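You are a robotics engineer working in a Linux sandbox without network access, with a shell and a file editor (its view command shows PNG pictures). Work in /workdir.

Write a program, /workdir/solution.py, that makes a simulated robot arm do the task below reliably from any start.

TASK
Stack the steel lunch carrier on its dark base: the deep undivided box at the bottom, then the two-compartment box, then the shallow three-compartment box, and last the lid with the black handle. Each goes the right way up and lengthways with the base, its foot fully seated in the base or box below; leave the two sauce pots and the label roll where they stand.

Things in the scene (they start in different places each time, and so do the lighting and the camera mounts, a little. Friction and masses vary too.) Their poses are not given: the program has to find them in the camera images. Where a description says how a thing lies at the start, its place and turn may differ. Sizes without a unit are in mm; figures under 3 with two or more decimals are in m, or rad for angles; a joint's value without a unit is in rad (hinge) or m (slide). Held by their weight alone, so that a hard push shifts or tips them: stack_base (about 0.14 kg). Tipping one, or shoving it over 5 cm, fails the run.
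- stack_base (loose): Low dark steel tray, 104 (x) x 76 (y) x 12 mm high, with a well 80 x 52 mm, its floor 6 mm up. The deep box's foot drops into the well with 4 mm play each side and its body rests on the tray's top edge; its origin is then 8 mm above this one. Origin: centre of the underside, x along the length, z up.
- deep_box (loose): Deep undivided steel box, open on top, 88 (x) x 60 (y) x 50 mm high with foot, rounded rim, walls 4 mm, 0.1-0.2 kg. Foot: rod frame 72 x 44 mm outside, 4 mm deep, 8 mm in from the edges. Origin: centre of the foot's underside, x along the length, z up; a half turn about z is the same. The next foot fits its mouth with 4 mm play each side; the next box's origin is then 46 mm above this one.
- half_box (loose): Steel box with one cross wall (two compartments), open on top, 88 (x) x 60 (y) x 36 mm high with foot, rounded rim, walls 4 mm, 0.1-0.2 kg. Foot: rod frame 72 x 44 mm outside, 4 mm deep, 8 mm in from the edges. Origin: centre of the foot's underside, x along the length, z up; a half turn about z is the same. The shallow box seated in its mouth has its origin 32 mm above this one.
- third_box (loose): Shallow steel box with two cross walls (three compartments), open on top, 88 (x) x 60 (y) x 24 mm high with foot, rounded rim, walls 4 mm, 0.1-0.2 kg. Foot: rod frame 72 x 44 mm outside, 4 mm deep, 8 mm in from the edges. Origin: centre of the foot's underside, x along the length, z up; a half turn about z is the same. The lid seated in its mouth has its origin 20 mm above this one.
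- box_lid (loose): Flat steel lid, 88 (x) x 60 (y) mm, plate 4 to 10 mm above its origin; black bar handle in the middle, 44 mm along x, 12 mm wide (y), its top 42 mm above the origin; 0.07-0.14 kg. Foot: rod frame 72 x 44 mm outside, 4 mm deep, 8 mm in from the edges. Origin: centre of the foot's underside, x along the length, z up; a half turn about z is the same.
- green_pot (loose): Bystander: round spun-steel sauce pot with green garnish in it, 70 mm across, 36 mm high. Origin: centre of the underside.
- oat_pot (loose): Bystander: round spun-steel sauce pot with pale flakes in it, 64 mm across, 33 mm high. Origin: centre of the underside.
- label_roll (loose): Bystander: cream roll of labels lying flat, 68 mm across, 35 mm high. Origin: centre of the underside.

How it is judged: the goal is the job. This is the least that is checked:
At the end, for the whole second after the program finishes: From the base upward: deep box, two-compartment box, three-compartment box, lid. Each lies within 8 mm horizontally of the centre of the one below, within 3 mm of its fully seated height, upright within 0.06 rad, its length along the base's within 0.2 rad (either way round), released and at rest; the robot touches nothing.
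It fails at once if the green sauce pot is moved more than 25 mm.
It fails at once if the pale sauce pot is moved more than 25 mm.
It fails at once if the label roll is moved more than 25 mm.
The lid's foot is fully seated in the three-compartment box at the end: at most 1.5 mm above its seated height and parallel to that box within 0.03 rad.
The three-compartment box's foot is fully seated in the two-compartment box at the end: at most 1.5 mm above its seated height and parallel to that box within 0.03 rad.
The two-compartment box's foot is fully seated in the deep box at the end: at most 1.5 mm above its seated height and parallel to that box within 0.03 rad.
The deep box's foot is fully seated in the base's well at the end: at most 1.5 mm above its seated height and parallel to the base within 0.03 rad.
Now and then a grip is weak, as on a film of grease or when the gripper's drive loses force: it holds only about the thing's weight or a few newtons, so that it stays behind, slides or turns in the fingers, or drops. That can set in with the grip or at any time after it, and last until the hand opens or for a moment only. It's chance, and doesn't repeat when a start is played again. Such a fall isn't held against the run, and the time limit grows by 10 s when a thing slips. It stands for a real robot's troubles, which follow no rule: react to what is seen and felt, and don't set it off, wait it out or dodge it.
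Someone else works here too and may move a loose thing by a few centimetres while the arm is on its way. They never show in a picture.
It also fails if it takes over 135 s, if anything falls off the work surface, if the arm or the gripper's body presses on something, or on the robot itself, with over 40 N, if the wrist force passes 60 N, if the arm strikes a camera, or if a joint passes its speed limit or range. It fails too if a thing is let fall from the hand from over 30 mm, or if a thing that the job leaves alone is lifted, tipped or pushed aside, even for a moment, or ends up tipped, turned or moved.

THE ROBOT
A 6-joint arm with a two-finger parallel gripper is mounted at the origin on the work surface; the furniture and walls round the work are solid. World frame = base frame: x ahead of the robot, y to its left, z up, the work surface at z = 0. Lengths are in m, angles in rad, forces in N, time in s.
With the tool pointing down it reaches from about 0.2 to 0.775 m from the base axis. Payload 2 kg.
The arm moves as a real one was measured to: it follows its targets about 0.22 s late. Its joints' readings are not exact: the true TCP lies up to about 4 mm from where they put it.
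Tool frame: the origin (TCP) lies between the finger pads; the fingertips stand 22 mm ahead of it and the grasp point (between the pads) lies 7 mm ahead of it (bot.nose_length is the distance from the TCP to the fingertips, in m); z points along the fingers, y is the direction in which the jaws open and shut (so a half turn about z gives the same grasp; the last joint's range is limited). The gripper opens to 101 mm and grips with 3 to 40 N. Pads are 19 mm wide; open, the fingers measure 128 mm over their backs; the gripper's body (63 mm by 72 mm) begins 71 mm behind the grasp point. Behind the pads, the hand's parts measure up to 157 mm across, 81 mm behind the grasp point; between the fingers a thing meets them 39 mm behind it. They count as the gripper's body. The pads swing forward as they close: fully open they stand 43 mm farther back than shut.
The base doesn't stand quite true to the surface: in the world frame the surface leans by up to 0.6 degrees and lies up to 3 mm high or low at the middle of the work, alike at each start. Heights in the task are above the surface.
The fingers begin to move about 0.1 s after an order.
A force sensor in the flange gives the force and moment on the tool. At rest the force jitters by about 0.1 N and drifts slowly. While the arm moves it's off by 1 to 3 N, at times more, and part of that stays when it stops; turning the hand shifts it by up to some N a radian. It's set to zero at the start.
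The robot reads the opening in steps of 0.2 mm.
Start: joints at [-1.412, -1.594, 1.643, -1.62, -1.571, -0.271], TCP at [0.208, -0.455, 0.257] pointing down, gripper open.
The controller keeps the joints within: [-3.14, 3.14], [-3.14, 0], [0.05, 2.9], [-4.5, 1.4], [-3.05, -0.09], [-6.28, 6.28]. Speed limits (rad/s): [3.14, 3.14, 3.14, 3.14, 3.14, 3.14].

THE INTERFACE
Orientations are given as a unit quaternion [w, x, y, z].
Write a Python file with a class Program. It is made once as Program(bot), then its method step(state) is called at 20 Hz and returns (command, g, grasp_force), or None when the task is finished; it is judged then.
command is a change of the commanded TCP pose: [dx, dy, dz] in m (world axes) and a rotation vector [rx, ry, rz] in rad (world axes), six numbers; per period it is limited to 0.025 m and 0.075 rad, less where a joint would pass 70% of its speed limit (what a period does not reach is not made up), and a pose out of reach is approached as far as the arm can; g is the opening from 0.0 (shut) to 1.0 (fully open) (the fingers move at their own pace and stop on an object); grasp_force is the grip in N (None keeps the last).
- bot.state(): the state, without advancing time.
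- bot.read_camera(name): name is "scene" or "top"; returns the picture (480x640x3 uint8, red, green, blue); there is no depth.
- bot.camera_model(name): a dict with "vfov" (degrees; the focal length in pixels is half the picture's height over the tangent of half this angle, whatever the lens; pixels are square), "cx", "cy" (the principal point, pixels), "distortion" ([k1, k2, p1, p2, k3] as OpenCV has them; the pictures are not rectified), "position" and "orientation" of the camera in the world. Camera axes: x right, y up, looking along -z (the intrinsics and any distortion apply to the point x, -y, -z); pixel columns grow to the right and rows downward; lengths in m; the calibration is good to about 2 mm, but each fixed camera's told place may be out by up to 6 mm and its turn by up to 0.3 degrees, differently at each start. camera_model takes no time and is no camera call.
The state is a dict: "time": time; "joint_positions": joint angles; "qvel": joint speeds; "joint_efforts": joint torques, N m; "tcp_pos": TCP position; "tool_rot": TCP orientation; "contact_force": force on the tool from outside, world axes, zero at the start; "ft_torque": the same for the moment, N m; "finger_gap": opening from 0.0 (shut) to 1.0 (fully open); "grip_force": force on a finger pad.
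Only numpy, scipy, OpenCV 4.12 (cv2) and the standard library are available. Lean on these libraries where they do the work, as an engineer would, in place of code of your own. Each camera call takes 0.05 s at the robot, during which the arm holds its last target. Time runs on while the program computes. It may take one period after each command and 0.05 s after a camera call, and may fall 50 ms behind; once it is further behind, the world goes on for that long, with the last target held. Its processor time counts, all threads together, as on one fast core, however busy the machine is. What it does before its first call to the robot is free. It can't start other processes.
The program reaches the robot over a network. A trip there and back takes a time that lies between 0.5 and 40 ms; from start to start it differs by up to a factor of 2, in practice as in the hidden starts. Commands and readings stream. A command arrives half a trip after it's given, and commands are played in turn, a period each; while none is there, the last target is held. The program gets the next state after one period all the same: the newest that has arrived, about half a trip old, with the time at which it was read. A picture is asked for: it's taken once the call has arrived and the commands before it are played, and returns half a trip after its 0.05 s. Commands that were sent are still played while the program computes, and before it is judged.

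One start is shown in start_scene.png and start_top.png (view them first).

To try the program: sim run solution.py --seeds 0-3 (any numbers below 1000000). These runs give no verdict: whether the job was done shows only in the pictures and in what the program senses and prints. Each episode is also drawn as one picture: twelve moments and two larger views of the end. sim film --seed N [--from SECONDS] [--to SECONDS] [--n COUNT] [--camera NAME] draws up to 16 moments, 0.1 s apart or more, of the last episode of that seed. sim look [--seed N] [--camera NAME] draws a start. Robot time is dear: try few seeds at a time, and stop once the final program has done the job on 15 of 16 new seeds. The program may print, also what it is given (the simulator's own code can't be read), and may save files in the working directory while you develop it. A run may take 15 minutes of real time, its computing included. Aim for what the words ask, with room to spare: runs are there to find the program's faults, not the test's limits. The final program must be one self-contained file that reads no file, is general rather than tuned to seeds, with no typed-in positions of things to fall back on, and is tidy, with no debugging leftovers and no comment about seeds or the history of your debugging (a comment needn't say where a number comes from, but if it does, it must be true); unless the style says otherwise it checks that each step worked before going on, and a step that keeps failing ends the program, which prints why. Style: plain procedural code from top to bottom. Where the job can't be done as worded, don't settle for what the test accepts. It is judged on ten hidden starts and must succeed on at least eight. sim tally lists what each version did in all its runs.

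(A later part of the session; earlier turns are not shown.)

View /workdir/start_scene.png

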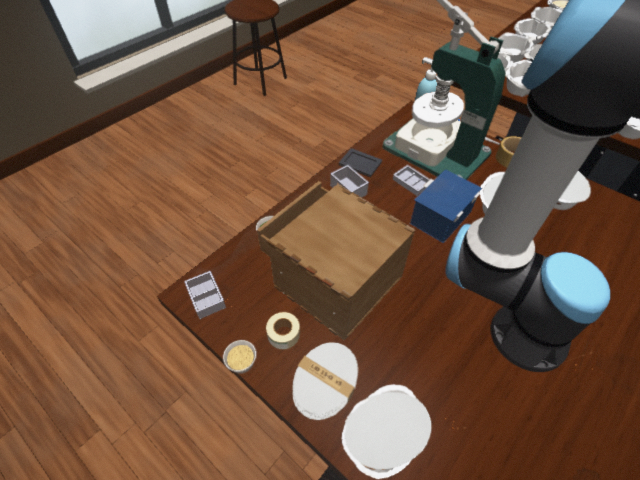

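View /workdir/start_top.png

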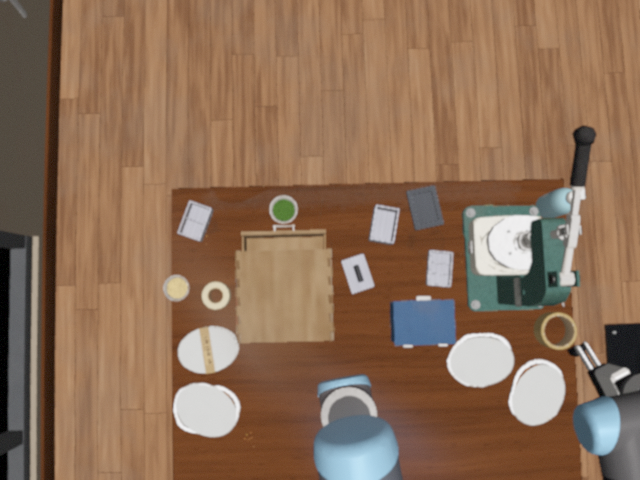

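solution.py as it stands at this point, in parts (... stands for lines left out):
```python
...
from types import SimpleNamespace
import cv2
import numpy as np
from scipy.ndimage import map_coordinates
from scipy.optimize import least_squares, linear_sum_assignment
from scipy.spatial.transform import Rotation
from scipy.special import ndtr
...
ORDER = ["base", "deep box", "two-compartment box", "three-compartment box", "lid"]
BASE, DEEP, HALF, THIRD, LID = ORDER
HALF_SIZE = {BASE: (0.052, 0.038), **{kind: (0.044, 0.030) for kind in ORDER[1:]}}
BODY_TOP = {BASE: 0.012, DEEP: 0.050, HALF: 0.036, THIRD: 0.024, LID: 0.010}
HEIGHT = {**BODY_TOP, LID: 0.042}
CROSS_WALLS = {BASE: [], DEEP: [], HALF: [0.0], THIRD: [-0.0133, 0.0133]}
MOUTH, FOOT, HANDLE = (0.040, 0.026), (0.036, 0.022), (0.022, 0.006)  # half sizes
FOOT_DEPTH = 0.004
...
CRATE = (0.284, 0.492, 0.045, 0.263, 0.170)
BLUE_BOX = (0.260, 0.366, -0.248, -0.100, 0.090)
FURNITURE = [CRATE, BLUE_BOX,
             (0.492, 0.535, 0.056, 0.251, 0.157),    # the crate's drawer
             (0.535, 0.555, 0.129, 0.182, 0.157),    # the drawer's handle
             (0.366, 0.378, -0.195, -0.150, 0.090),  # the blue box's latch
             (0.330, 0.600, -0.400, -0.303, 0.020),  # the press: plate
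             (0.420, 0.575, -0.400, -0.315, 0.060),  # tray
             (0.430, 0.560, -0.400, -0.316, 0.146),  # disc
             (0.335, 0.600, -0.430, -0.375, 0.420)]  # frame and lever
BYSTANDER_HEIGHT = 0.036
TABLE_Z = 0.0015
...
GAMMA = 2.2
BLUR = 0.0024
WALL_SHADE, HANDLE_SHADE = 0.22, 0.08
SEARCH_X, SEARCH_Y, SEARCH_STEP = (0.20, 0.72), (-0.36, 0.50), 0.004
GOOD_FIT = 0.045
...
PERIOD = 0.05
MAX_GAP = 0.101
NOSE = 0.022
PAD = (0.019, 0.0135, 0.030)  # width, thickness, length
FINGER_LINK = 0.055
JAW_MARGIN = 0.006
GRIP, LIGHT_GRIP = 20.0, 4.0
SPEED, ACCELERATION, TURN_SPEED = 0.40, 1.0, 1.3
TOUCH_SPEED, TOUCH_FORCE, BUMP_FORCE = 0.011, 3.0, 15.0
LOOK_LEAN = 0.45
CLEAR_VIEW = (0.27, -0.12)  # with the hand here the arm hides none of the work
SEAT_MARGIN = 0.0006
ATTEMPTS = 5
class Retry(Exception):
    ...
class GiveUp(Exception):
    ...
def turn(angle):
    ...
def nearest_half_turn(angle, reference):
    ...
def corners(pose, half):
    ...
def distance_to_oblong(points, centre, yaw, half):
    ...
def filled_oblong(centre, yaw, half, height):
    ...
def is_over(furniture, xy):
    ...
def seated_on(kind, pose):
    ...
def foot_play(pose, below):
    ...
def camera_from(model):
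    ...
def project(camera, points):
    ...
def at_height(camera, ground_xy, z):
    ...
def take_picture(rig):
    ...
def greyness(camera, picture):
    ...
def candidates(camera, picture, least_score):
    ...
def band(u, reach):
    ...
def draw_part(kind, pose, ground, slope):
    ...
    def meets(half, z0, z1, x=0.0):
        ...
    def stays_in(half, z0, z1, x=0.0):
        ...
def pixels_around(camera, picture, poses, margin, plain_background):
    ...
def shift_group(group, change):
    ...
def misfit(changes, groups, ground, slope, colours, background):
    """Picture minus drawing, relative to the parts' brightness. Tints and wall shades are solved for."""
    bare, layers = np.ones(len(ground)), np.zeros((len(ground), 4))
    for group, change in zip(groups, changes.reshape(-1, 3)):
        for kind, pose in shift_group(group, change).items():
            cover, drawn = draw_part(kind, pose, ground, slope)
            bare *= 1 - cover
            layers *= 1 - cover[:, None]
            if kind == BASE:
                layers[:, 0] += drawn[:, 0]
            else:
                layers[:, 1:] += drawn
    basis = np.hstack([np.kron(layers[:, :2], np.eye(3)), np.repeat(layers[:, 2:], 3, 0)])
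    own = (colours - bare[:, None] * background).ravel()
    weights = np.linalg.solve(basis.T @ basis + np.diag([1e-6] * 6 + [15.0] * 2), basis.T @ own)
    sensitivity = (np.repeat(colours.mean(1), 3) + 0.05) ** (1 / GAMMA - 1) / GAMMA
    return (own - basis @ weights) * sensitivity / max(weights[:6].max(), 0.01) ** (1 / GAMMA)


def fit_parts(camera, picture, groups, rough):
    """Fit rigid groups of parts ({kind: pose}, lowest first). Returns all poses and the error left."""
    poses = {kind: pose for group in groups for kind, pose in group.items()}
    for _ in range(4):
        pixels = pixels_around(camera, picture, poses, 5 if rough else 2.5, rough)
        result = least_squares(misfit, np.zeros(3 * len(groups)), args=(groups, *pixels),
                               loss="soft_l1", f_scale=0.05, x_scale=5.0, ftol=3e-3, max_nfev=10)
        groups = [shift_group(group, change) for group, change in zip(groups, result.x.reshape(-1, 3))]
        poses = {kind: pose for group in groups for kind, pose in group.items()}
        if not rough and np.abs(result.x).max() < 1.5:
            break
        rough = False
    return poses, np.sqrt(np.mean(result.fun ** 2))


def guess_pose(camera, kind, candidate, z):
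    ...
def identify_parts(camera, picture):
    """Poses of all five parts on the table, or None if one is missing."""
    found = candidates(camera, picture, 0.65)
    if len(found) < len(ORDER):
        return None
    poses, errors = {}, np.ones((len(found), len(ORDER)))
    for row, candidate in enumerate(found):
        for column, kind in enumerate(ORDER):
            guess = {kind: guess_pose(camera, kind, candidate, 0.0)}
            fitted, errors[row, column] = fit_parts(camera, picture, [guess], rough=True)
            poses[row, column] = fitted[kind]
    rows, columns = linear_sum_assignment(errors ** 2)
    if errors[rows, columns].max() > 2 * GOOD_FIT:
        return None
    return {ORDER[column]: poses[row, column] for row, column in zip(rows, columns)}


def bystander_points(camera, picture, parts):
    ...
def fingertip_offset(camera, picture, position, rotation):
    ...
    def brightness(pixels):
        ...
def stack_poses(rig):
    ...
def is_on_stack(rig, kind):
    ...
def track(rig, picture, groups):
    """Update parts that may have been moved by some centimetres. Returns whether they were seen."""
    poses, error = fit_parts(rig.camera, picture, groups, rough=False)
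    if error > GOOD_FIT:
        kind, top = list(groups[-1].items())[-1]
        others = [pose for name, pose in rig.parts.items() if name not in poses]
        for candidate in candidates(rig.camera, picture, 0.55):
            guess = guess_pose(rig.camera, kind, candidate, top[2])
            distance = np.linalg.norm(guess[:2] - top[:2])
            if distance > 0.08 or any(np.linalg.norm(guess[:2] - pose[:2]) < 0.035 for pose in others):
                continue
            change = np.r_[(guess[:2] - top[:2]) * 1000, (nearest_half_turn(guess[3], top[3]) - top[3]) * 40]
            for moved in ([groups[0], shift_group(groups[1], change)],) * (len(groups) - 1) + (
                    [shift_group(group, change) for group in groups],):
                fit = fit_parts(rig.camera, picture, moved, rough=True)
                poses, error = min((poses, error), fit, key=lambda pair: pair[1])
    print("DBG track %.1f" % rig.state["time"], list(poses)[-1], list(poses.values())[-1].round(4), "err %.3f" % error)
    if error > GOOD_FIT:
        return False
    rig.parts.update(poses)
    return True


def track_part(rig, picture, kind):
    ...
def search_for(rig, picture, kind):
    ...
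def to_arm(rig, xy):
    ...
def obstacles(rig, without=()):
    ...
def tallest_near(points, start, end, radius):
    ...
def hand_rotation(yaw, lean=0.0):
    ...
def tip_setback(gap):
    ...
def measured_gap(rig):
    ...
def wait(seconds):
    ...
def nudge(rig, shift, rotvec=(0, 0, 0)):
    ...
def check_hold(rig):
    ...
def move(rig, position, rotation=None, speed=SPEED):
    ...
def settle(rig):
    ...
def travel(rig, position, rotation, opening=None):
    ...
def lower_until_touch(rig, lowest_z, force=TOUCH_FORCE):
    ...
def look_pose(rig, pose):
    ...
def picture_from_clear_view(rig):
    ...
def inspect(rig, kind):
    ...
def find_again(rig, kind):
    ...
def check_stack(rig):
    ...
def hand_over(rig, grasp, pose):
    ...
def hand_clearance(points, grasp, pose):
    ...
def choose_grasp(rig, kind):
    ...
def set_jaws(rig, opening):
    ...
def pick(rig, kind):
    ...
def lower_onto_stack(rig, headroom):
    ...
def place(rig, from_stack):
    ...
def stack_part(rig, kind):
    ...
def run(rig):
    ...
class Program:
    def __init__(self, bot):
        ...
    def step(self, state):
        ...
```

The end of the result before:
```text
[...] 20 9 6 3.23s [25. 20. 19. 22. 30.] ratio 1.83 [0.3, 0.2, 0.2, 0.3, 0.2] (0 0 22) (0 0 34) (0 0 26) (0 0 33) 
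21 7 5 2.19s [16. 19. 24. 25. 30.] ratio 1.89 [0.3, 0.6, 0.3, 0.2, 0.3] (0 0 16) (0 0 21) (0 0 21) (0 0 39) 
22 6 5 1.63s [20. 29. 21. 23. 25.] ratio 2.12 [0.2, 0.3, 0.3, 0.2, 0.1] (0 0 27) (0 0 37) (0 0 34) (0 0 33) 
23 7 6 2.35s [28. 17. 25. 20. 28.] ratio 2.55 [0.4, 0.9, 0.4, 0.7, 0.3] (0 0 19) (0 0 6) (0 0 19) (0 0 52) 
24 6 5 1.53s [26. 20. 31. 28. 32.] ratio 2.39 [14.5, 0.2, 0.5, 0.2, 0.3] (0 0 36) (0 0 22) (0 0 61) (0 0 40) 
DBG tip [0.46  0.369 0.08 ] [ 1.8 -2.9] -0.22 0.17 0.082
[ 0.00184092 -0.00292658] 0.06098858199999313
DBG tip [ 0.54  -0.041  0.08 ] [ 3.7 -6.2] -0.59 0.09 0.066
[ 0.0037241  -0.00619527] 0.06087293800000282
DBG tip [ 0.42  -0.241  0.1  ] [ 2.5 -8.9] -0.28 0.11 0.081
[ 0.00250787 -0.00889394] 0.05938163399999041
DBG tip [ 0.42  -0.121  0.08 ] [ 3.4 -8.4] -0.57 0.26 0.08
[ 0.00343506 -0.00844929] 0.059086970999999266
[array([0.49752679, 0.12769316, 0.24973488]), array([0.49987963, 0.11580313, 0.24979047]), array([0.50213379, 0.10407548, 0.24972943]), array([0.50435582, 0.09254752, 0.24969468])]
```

```bash
cd /workdir; sed -i 's/return poses, np.sqrt(np.mean(result.fun \*\* 2))/return poses, np.sqrt(2 * result.cost \/ result.fun.size)/; s/candidates(camera, picture, 0.65)/candidates(camera, picture, 0.7)/' solution.py; sim run solution.py --seeds 2-3
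```

```text
seed 2: stopped at 9.32 s: the program stopped with an error, or used up its computing time (9.32 s, 2.92 s of it while the program computed)
  peaks (forces smoothed over 0.04 s; joint_speed as a share of its limit): {'wrist_N': 0.81, 'joint_speed': 0.48}; upsets: ['deep_box was moved 19 mm at 7.0 s']
  printed:
    Traceback (most recent call last):
      File "/workdir/solution.py", line 801, in step
        command = next(self.commands, None)
      File "/workdir/solution.py", line 786, in run
        yield from stack_part(rig, kind)
      File "/workdir/solution.py", line 758, in stack_part
        track_part(rig, picture, other)
        ~~~~~~~~~~^^^^^^^^^^^^^^^^^^^^^
      File "/workdir/solution.py", line 393, in track_part
        return track(rig, picture, under + [{kind: rig.parts[kind]}])
      File "/workdir/solution.py", line 377, in track
        for moved in ([groups[0], shift_group(groups[1], change)],) * (len(groups) - 1) + (
                                              ~~~~~~^^^
    IndexError: list index out of range
    DBG tip [ 0.35  -0.043  0.115] [ 6.6 -0.5] -0.21 0.1 0.083
    DBG track 6.1 base [ 0.4346 -0.0431  0.     -0.4092] err 0.020
    DBG tip [ 0.474 -0.164  0.115] [ 8.3 -1.1] -0.67 0.1 0.071
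    DBG track 7.7 deep box [ 0.5807 -0.1736  0.     -0.487 ] err 0.016
    DBG tip [ 0.491 -0.214  0.08 ] [ 6.2 -2.7] -0.31 0.17 0.069
    DBG track 9.2 deep box [ 0.5807 -0.1736  0.     -0.4865] err 0.017
seed 3: stopped at 9.74 s: the program stopped with an error, or used up its computing time (9.74 s, 1.39 s of it while the program computed)
  peaks (forces smoothed over 0.04 s; joint_speed as a share of its limit): {'wrist_N': 0.85, 'joint_speed': 0.3}; upsets: ['deep_box was moved 25 mm at 4.7 s']
  printed:
    Traceback (most recent call last):
      File "/workdir/solution.py", line 801, in step
        command = next(self.commands, None)
      File "/workdir/solution.py", line 786, in run
        yield from stack_part(rig, kind)
      File "/workdir/solution.py", line 758, in stack_part
        track_part(rig, picture, other)
        ~~~~~~~~~~^^^^^^^^^^^^^^^^^^^^^
      File "/workdir/solution.py", line 393, in track_part
        return track(rig, picture, under + [{kind: rig.parts[kind]}])
      File "/workdir/solution.py", line 377, in track
        for moved in ([groups[0], shift_group(groups[1], change)],) * (len(groups) - 1) + (
                                              ~~~~~~^^^
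    IndexError: list index out of range
    DBG tip [ 0.396 -0.253  0.115] [ 2.3 -8.8] -0.38 0.16 0.079
    DBG track 5.4 base [ 0.4805 -0.2531  0.      0.084 ] err 0.019
    DBG tip [ 0.489 -0.074  0.08 ] [ 3.2 -6.3] -0.26 0.09 0.071
    DBG track 8.7 deep box [ 0.5647 -0.0528  0.     -0.5544] err 0.012
    DBG tip [ 0.477 -0.053  0.08 ] [ 0.7 -7.5] 0.56 0.12 0.081
    DBG track 9.6 deep box [ 0.5647 -0.0528  0.     -0.5544] err 0.012
    DBG track 9.6 three-compartment box [ 0.6061 -0.1961  0.      0.5702] err 0.015
seed 2 drawn, picture: /workdir/pics/film_28_2.png
seed 3 drawn, picture: /workdir/pics/film_28_3.png
2 run
```

```bash
cd /workdir; python3 - <<'E'
s=open('solution.py').read()
a=s.index("            for moved in ([groups[0]"); b=s.index('    print("DBG track')
s=s[:a]+'''            starts = [[shift_group(group, change) for group in groups]]
            if len(groups) > 1:
                starts.append([groups[0], starts[0][1]])
            fits = [fit_parts(rig.camera, picture, start, rough=True) for start in starts]
            poses, error = min([(poses, error)] + fits, key=lambda fit: fit[1])
'''+s[b:]
open('solution.py','w').write(s)
E
cat > hooks.py <<'E'

import pickle as _pk
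_take=take_picture
def take_picture(rig):
    p=_take(rig); rig.pics=getattr(rig,'pics',[])+[(np.uint8(p*255+.5),rig.state,dict(rig.parts or {}),list(rig.stack),rig.opening)]
    _pk.dump(dict(pics=rig.pics[-1:],model=rig.bot.camera_model('top')),open('/workdir/data/r%d.pkl'%(rig.camera.position[0]*1e6),'ab' if len(rig.pics)>1 else 'wb'))
    if len(rig.pics)==1: print('DBG id',int(rig.camera.position[0]*1e6))
    return p
E
cat solution.py hooks.py > dev.py; wc -l solution.py; sim run dev.py --seeds 2-3
```

```text
805 solution.py
seed 2: ran (79.06 s, 4.19 s of it while the program computed)
  peaks (forces smoothed over 0.04 s; joint_speed as a share of its limit): {'wrist_N': 23.41, 'joint_speed': 0.5}; upsets: ['deep_box was moved 19 mm at 6.6 s']
  printed:
    DBG id 418521
    DBG tip [ 0.35  -0.043  0.115] [ 6.5 -0.5] -0.16 0.1 0.083
    DBG track 5.7 base [ 0.4346 -0.0431  0.     -0.4088] err 0.019
    DBG tip [ 0.474 -0.164  0.115] [ 8.5 -1.1] -0.7 0.1 0.071
    DBG track 7.4 deep box [ 0.5807 -0.1736  0.     -0.4866] err 0.017
    DBG tip [ 0.491 -0.214  0.08 ] [ 6.3 -2.7] -0.31 0.17 0.068
    DBG track 9.0 deep box [ 0.5807 -0.1736  0.     -0.4868] err 0.017
    DBG track 9.0 two-compartment box [ 0.4838 -0.2199  0.     -0.5391] err 0.128
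    DBG track 9.0 lid [ 0.5726 -0.0305  0.     -0.2556] err 0.019
    DBG grasp deep box yaw 0.0 shift 0.000 clear 0.017
    DBG grip 13.5 gap 59.7 force 22.1 [-0.9  0.7  4.6]
    DBG track 16.5 base [ 0.4348 -0.0432  0.     -0.4081] err 0.024
    DBG touch 21.4 early 0.9 [ 0.428 -0.043  0.042] [-4.9  3.2 25.8]
    DBG tip [ 0.35  -0.043  0.115] [ 6.6 -0.5] -0.25 0.1 0.082
    DBG track 23.9 deep box [ 0.4367 -0.043   0.008  -0.4091] err 0.014
    DBG seat deep box [1.7 0.9] yaw -0.000 play 2.3
    DBG tip [ 0.396 -0.223  0.115] [ 6.3 -2.2] -0.38 0.14 0.082
    DBG track 25.8 two-compartment box [ 0.4806 -0.2231  0.     -0.5648] err 0.015
    DBG grasp two-compartment box yaw 0.0 shift 0.000 clear 0.022
    DBG grip 30.1 gap 59.7 force 21.1 [-1.4  1.3  5.9]
    DBG track 32.9 deep box [ 0.4368 -0.043   0.008  -0.409 ] err 0.017
    DBG touch 37.5 early 0.2 [ 0.43  -0.043  0.076] [-4.   2.5 21.2]
    DBG tip [ 0.352 -0.043  0.115] [ 6.  -0.4] -0.11 0.11 0.085
    DBG track 39.9 two-compartment box [ 0.438  -0.0424  0.054  -0.4151] err 0.016
    DBG seat two-compartment box [0.7 1. ] yaw -0.005 play 2.8
    DBG tip [0.483 0.383 0.08 ] [7.6 3.9] -0.24 0.13 0.087
    DBG track 44.1 three-compartment box [0.5715 0.3829 0.     0.057 ] err 0.019
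    DBG grasp three-compartment box yaw 0.0 shift 0.000 clear 0.022
    DBG grip 47.9 gap 59.6 force 22.3 [-0.2  1.3  4. ]
    DBG track 51.1 two-compartment box [ 0.438  -0.0423  0.054  -0.4154] err 0.017
    DBG touch 56.3 early 0.9 [ 0.432 -0.042  0.108] [-4.2  2.4 21.6]
    DBG tip [ 0.353 -0.042  0.146] [ 6.  -0.5] -0.12 0.12 0.085
    DBG track 58.7 three-compartment box [ 0.4386 -0.0412  0.086  -0.4216] err 0.021
    DBG seat three-compartment box [0.2 0.8] yaw -0.004 play 3.0
    DBG tip [ 0.481 -0.031  0.135] [ 6.8 -0.7] -0.1 0.13 0.083
    DBG track 61.9 lid [ 0.5726 -0.0306  0.     -0.2559] err 0.019
    DBG grasp lid yaw 0.0 shift 0.000 clear 0.037
    DBG grip 67.2 gap 11.4 force 17.7 [-0.3  1.3  2.8]
    DBG track 70.4 three-compartment box [ 0.4387 -0.0412  0.086  -0.4218] err 0.023
    DBG touch 74.8 early 0.7 [ 0.432 -0.041  0.147] [-3.5  2.8 17.5]
    DBG tip [ 0.354 -0.041  0.173] [ 6.  -0.8] -0.12 0.1 0.084
    DBG track 77.3 lid [ 0.439  -0.0403  0.106  -0.425 ] err 0.035
    DBG seat lid [ 0.5 -0.4] yaw 0.001 play 3.5
    The carrier is stacked.
seed 3: ran (91.07 s, 3.27 s of it while the program computed)
  peaks (forces smoothed over 0.04 s; joint_speed as a share of its limit): {'wrist_N': 21.68, 'joint_speed': 0.48}; upsets: ['deep_box was moved 25 mm at 5.0 s']
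  printed:
    DBG id 433728
    DBG tip [ 0.396 -0.253  0.115] [ 2.1 -8.8] -0.35 0.14 0.079
    DBG track 5.7 base [ 0.4805 -0.2532  0.      0.0845] err 0.020
    DBG tip [ 0.489 -0.074  0.08 ] [ 3.2 -6.3] -0.27 0.1 0.071
    DBG track 9.1 deep box [ 0.5647 -0.0528  0.     -0.5544] err 0.012
    DBG tip [ 0.477 -0.053  0.08 ] [ 0.7 -7.5] 0.58 0.1 0.081
    DBG track 10.0 deep box [ 0.5647 -0.0528  0.     -0.5543] err 0.012
    DBG track 10.0 three-compartment box [ 0.6061 -0.1961  0.      0.5704] err 0.015
    DBG track 10.0 lid [ 0.4754 -0.1231  0.     -0.4046] err 0.063
    DBG grasp deep box yaw 1.6 shift 0.000 clear 0.026
    DBG grip 14.9 gap 87.8 force 28.4 [-3.6 -0.2  6.4]
    DBG track 17.9 base [ 0.4805 -0.2532  0.      0.0847] err 0.020
    DBG touch 23.6 early 1.6 [ 0.478 -0.244  0.027] [-5.4  1.8 23.5]
    DBG tip [ 0.396 -0.253  0.115] [ 2.3 -8.8] -0.4 0.15 0.079
    DBG track 28.7 deep box [ 0.4813 -0.2544  0.008   0.0805] err 0.017
    DBG seat deep box [ 0.6 -1.1] yaw -0.003 play 2.8
    DBG tip [0.432 0.356 0.08 ] [ 2.2 -3. ] -0.23 0.12 0.072
    DBG track 33.5 two-compartment box [0.5175 0.3558 0.     0.2151] err 0.015
    DBG grasp two-compartment box yaw 1.6 shift 0.000 clear 0.018
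    DBG grip 37.9 gap 87.8 force 29.8 [-1.  -0.6  5.6]
    DBG track 41.4 deep box [ 0.4813 -0.2544  0.008   0.0802] err 0.020
    DBG touch 47.2 early 1.1 [ 0.479 -0.246  0.061] [-3.   2.7 23.1]
    DBG tip [ 0.396 -0.254  0.115] [ 2.4 -8.7] -0.53 0.15 0.078
    DBG track 51.4 two-compartment box [ 0.482  -0.2525  0.054   0.0813] err 0.028
    DBG seat two-compartment box [0.5 2.6] yaw 0.003 play 1.3
    DBG tip [ 0.516 -0.156  0.08 ] [ 3.6 -7.5] -0.26 0.12 0.078
    DBG track 54.9 three-compartment box [ 0.6061 -0.1961  0.      0.5705] err 0.015
    DBG track 54.9 lid [ 0.4748 -0.1221  0.     -0.3892] err 0.079
    DBG grasp three-compartment box yaw 1.6 shift 0.000 clear 0.008
    DBG grip 59.3 gap 87.5 force 30.5 [-0.6  0.3  5. ]
    DBG track 62.2 two-compartment box [ 0.482  -0.2525  0.054   0.0814] err 0.028
    DBG touch 67.6 early 1.1 [ 0.48  -0.244  0.093] [-3.4  2.4 20.9]
    DBG tip [ 0.397 -0.253  0.146] [ 3.  -8.7] -0.56 0.15 0.079
    DBG track 71.5 three-compartment box [ 0.4826 -0.252   0.086   0.0826] err 0.031
    DBG seat three-compartment box [0.3 1.4] yaw 0.003 play 2.5
    DBG tip [ 0.39  -0.123  0.115] [ 2.  -7.7] -0.31 0.11 0.082
    DBG track 74.6 lid [ 0.4748 -0.1228  0.     -0.398 ] err 0.024
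    DBG grasp lid yaw 0.0 shift 0.000 clear 0.032
    DBG grip 78.9 gap 11.4 force 17.5 [-2.1  0.5  3.1]
    DBG track 81.6 three-compartment box [ 0.4825 -0.252   0.086   0.0824] err 0.031
    DBG touch 86.9 early 0.3 [ 0.48  -0.243  0.147] [-4.  2. 15.]
    DBG tip [ 0.398 -0.252  0.173] [ 2.3 -8.5] -0.34 0.14 0.08
    DBG track 89.4 lid [ 0.4821 -0.2509  0.106   0.0898] err 0.044
    DBG seat lid [-0.   0.9] yaw 0.007 play 2.9
    The carrier is stacked.
seed 2 drawn, picture: /workdir/pics/film_30_2.png
seed 3 drawn, picture: /workdir/pics/film_30_3.png
2 run
```

View /workdir/pics/film_30_3.png

```bash
cd /workdir; cat > ld.py <<'E'
import pickle
def load(i):
    f=open(f'/workdir/data/r{i}.pkl','rb'); P=[]
    while True:
        try: d=pickle.load(f)
        except EOFError: return d['model'],P
        P+=d['pics']
E
cat > show.py <<'E'
from ld import *; from solution import *; import sys
m,P=load(sys.argv[1]); c=camera_from(m); o=[]
for pic,st,parts,stack,op in P[2:]:
    if len(sys.argv)>2 and not float(sys.argv[2])<=st['time']<=float(sys.argv[3]): continue
    u,v=project(c,st['tcp_pos']+[.05,0,0]).astype(int); u=np.clip(u,70,570); v=np.clip(v,70,410)
    a=cv2.resize(pic[v-65:v+55,u-60:u+60,::-1],None,fx=3.5,fy=3.5,interpolation=cv2.INTER_CUBIC); cv2.putText(a,'%.1f'%st['time'],(5,20),0,.7,(0,255,0),2); o.append(a)
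o+=[o[0]*0]*(-len(o)%4); cv2.imwrite('a.png',np.vstack([np.hstack(o[i:i+4]) for i in range(0,len(o),4)]))
E
python3 show.py 433728
```

View /workdir/a.png

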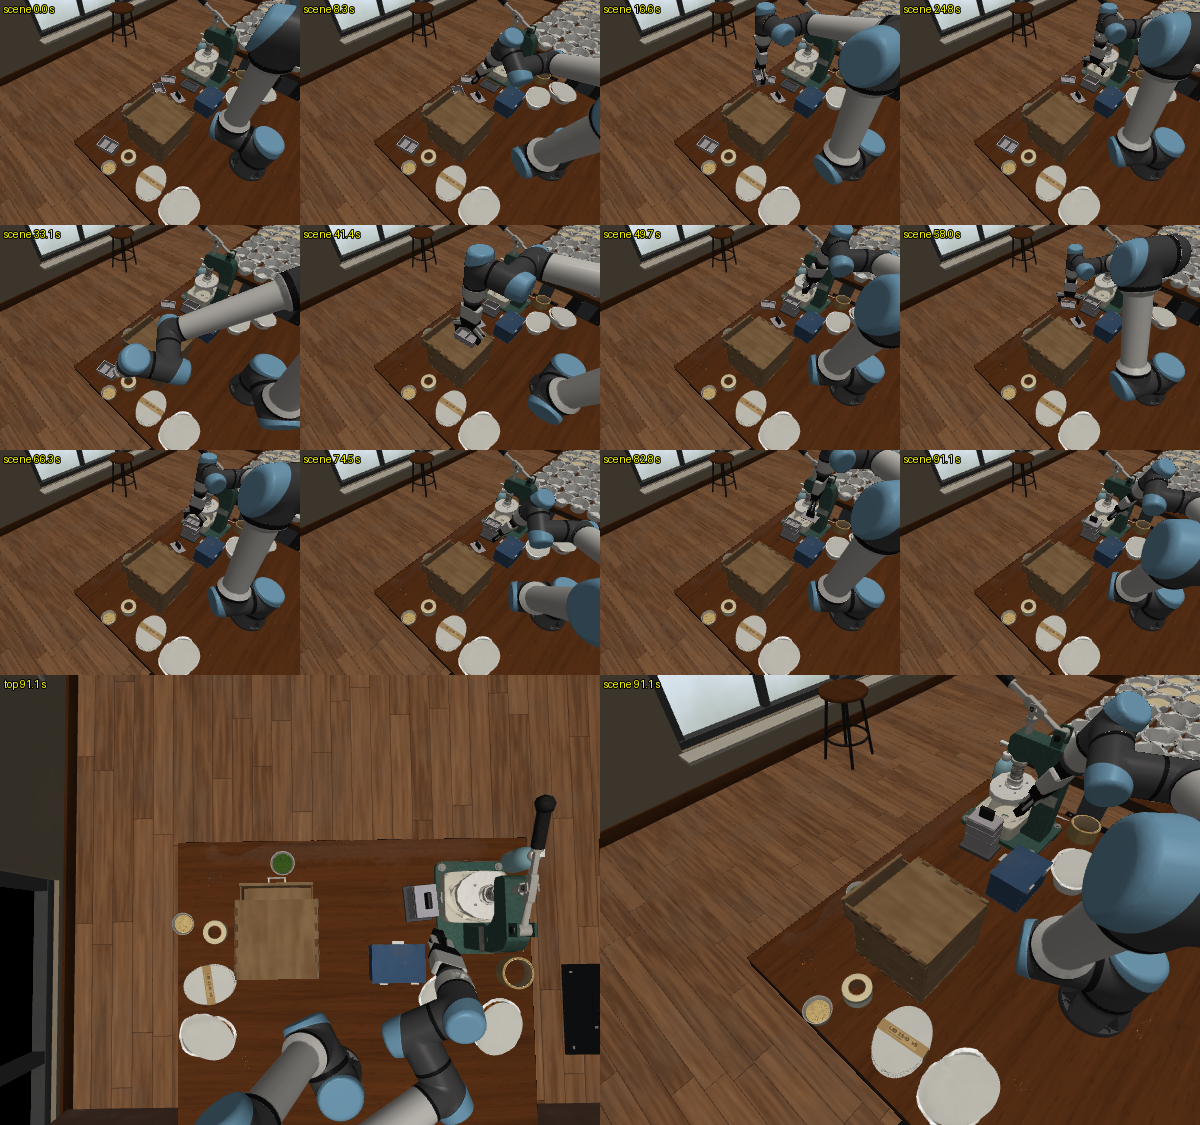

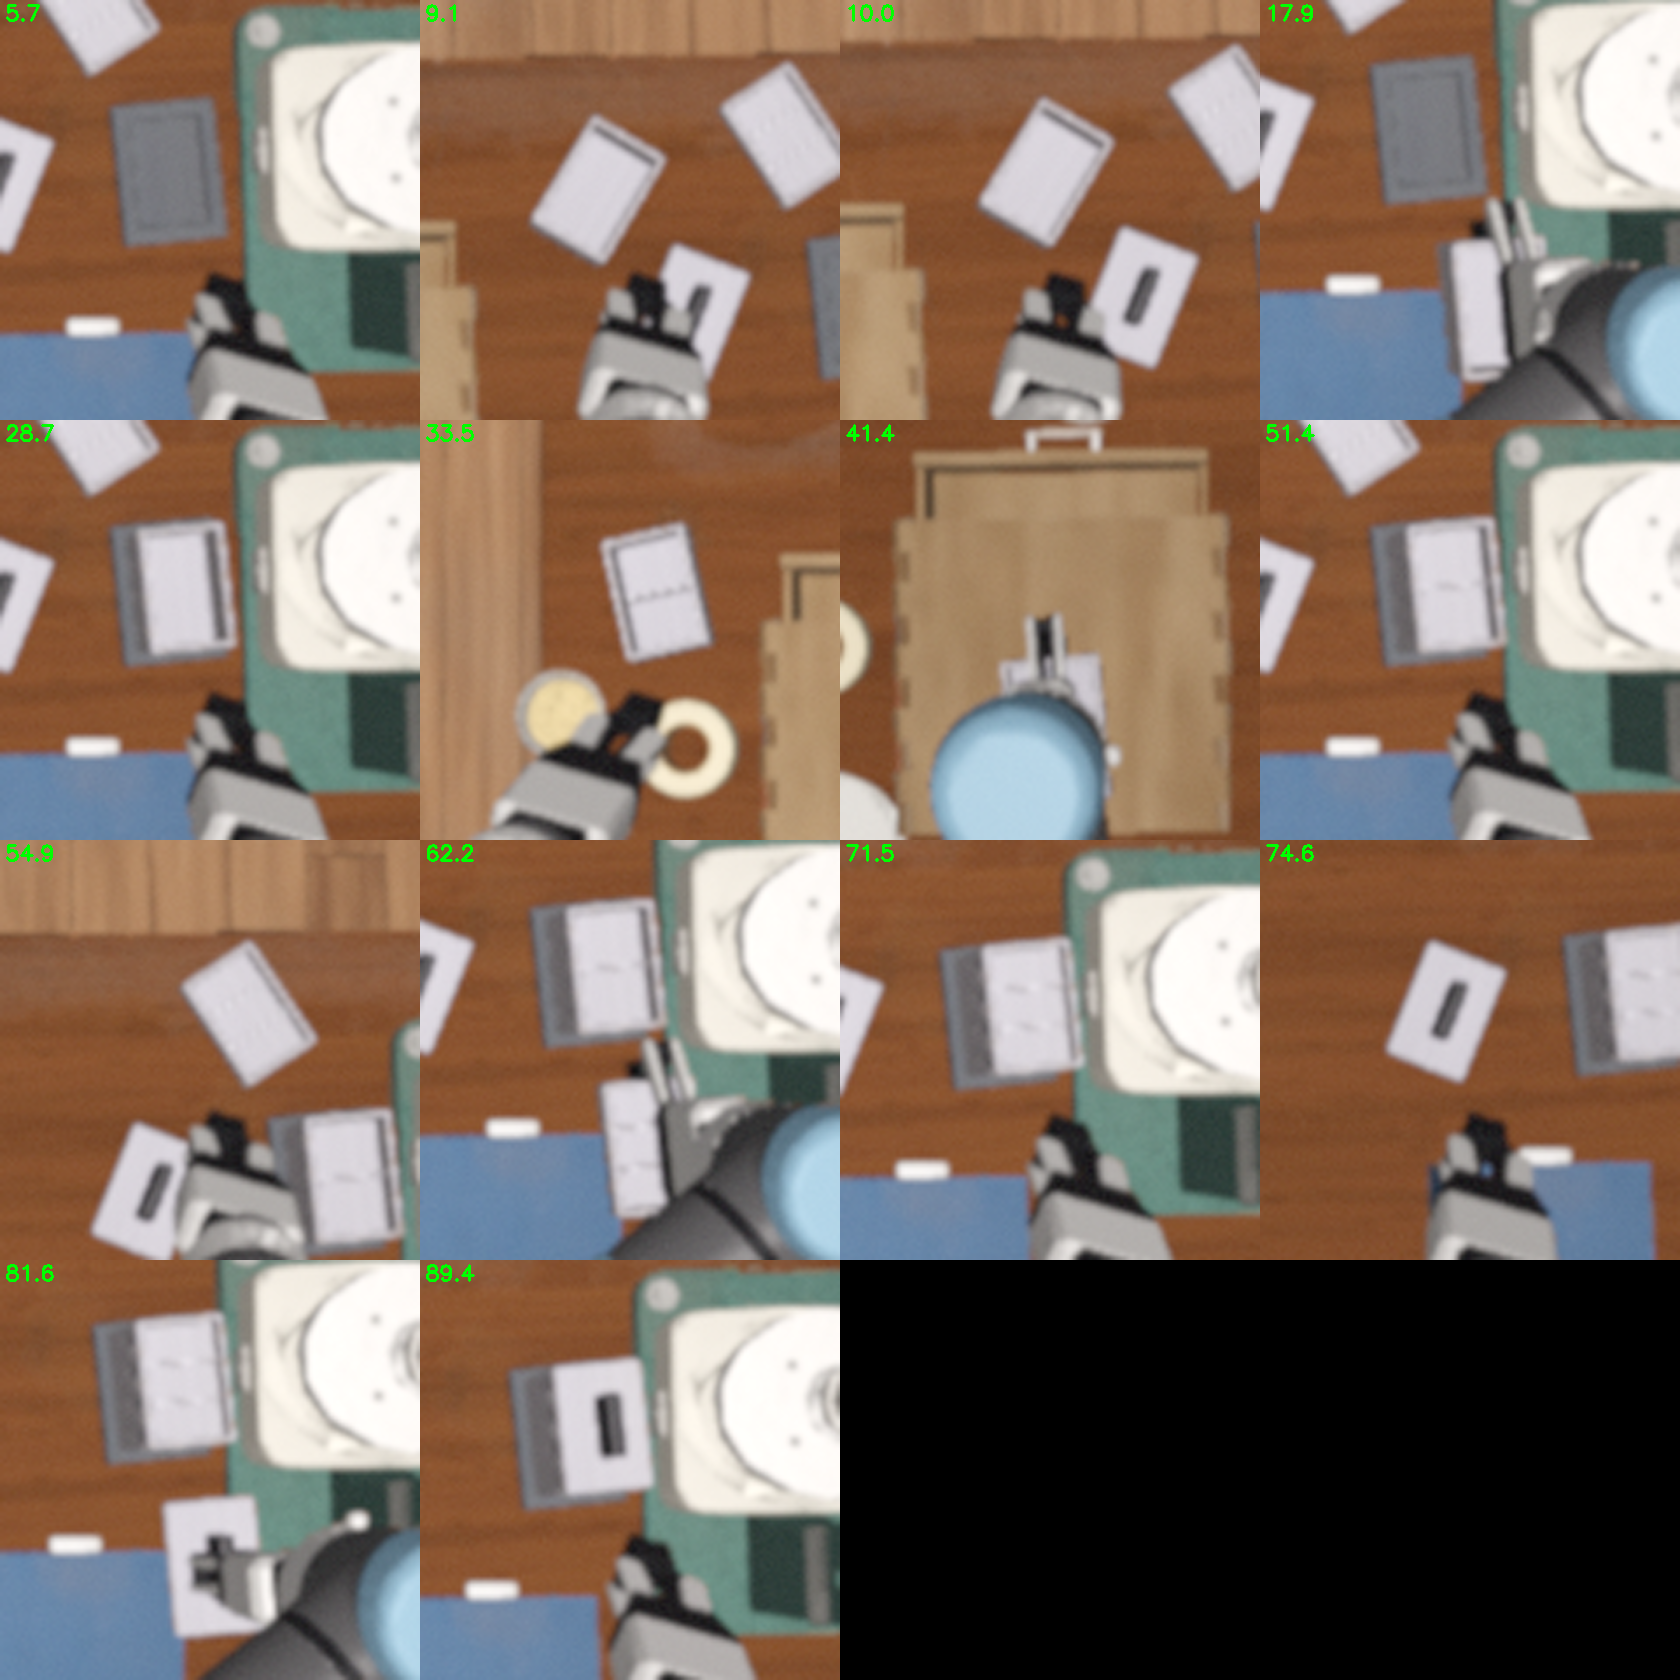

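```bash
cd /workdir; python3 - <<'E'
s=open('solution.py').read()
s=s.replace('''    bare, layers = np.ones(len(ground)), np.zeros((len(ground), 4))''','''    covered, layers = np.zeros(len(ground)), np.zeros((len(ground), 4))''')
s=s.replace('''            bare *= 1 - cover
            layers *= 1 - cover[:, None]
''','''            layers *= (np.maximum(covered - cover, 0) / (covered + 1e-9))[:, None]
            covered = np.maximum(covered, cover)
''').replace("bare[:, None] * background","(1 - covered[:, None]) * background")
open('solution.py','w').write(s)
E
cat > t2.py <<'E'
from ld import *; from solution import *; import solution
o=[]
for i in (433728,418521):
    m,P=load(i); c=camera_from(m)
    for pic,st,parts,stack,op in P[2:]:
        pic=pic.astype(np.float32)/255
        if op==0 and st['finger_gap']<.05: fingertip_offset(c,pic,st['tcp_pos'],Rotation.from_quat(st['tool_rot'],scalar_first=True))
        k=ORDER[len(stack)]
        if op==0 and parts[k][2]>0:
            g=[{n:parts[n] for n in stack},{k:parts[k]}]; p,e=fit_parts(c,pic,g,False); print('     ',k,round(e,3),((p[k]-p[stack[-1]])[:2]@turn(p[k][3])*1000).round(1))
            g=[{n:p[n] for n in stack},{k:p[k]}]; px=pixels_around(c,pic,p,2.5,False); r=misfit(np.zeros(6),g,*px).reshape(-1,3)
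            uv=np.round(project(c,np.c_[px[0],0*px[0][:,0]])).astype(int); im=np.zeros_like(pic)+.5; im[uv[:,1],uv[:,0]]=.5+r*3; u,v=uv.mean(0).astype(int); w=np.s_[v-30:v+30,u-30:u+30]; o.append(np.vstack([pic[w],im[w]]))
cv2.imwrite('a.png',cv2.resize(np.uint8(np.hstack(o).clip(0,1)*255)[...,::-1],None,fx=4,fy=4,interpolation=0))
E
python3 t2.py
```

View /workdir/a.png

```text
DBG tip [ 0.396 -0.253  0.115] [ 2.1 -8.8] -0.35 0.14 0.079
DBG tip [ 0.489 -0.074  0.08 ] [ 3.2 -6.3] -0.27 0.1 0.071
DBG tip [ 0.477 -0.053  0.08 ] [ 0.7 -7.5] 0.58 0.1 0.081
DBG tip [ 0.396 -0.253  0.115] [ 2.3 -8.8] -0.4 0.15 0.079
      deep box 0.017 [ 0.6 -1.1]
DBG tip [0.432 0.356 0.08 ] [ 2.2 -3. ] -0.23 0.12 0.072
DBG tip [ 0.396 -0.254  0.115] [ 2.4 -8.7] -0.53 0.15 0.078
      two-compartment box 0.027 [0.7 2.7]
DBG tip [ 0.516 -0.156  0.08 ] [ 3.6 -7.5] -0.26 0.12 0.078
DBG tip [ 0.397 -0.253  0.146] [ 3.  -8.7] -0.56 0.15 0.079
      three-compartment box 0.028 [0.8 1.5]
DBG tip [ 0.39  -0.123  0.115] [ 2.  -7.7] -0.31 0.11 0.082
DBG tip [ 0.398 -0.252  0.173] [ 2.3 -8.5] -0.34 0.14 0.08
      lid 0.038 [0.2 1.6]
DBG tip [ 0.35  -0.043  0.115] [ 6.5 -0.5] -0.16 0.1 0.083
DBG tip [ 0.474 -0.164  0.115] [ 8.5 -1.1] -0.7 0.1 0.071
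DBG tip [ 0.491 -0.214  0.08 ] [ 6.3 -2.7] -0.31 0.17 0.068
DBG tip [ 0.35  -0.043  0.115] [ 6.6 -0.5] -0.25 0.1 0.082
      deep box 0.014 [1.6 0.9]
DBG tip [ 0.396 -0.223  0.115] [ 6.3 -2.2] -0.38 0.14 0.082
DBG tip [ 0.352 -0.043  0.115] [ 6.  -0.4] -0.11 0.11 0.085
      two-compartment box 0.015 [0.6 1.1]
DBG tip [0.483 0.383 0.08 ] [7.6 3.9] -0.24 0.13 0.087
DBG tip [ 0.353 -0.042  0.146] [ 6.  -0.5] -0.12 0.12 0.085
      three-compartment box 0.016 [-0.4  1.3]
DBG tip [ 0.481 -0.031  0.135] [ 6.8 -0.7] -0.1 0.13 0.083
DBG tip [ 0.354 -0.041  0.173] [ 6.  -0.8] -0.12 0.1 0.084
      lid 0.022 [-0.5  0.8]
```

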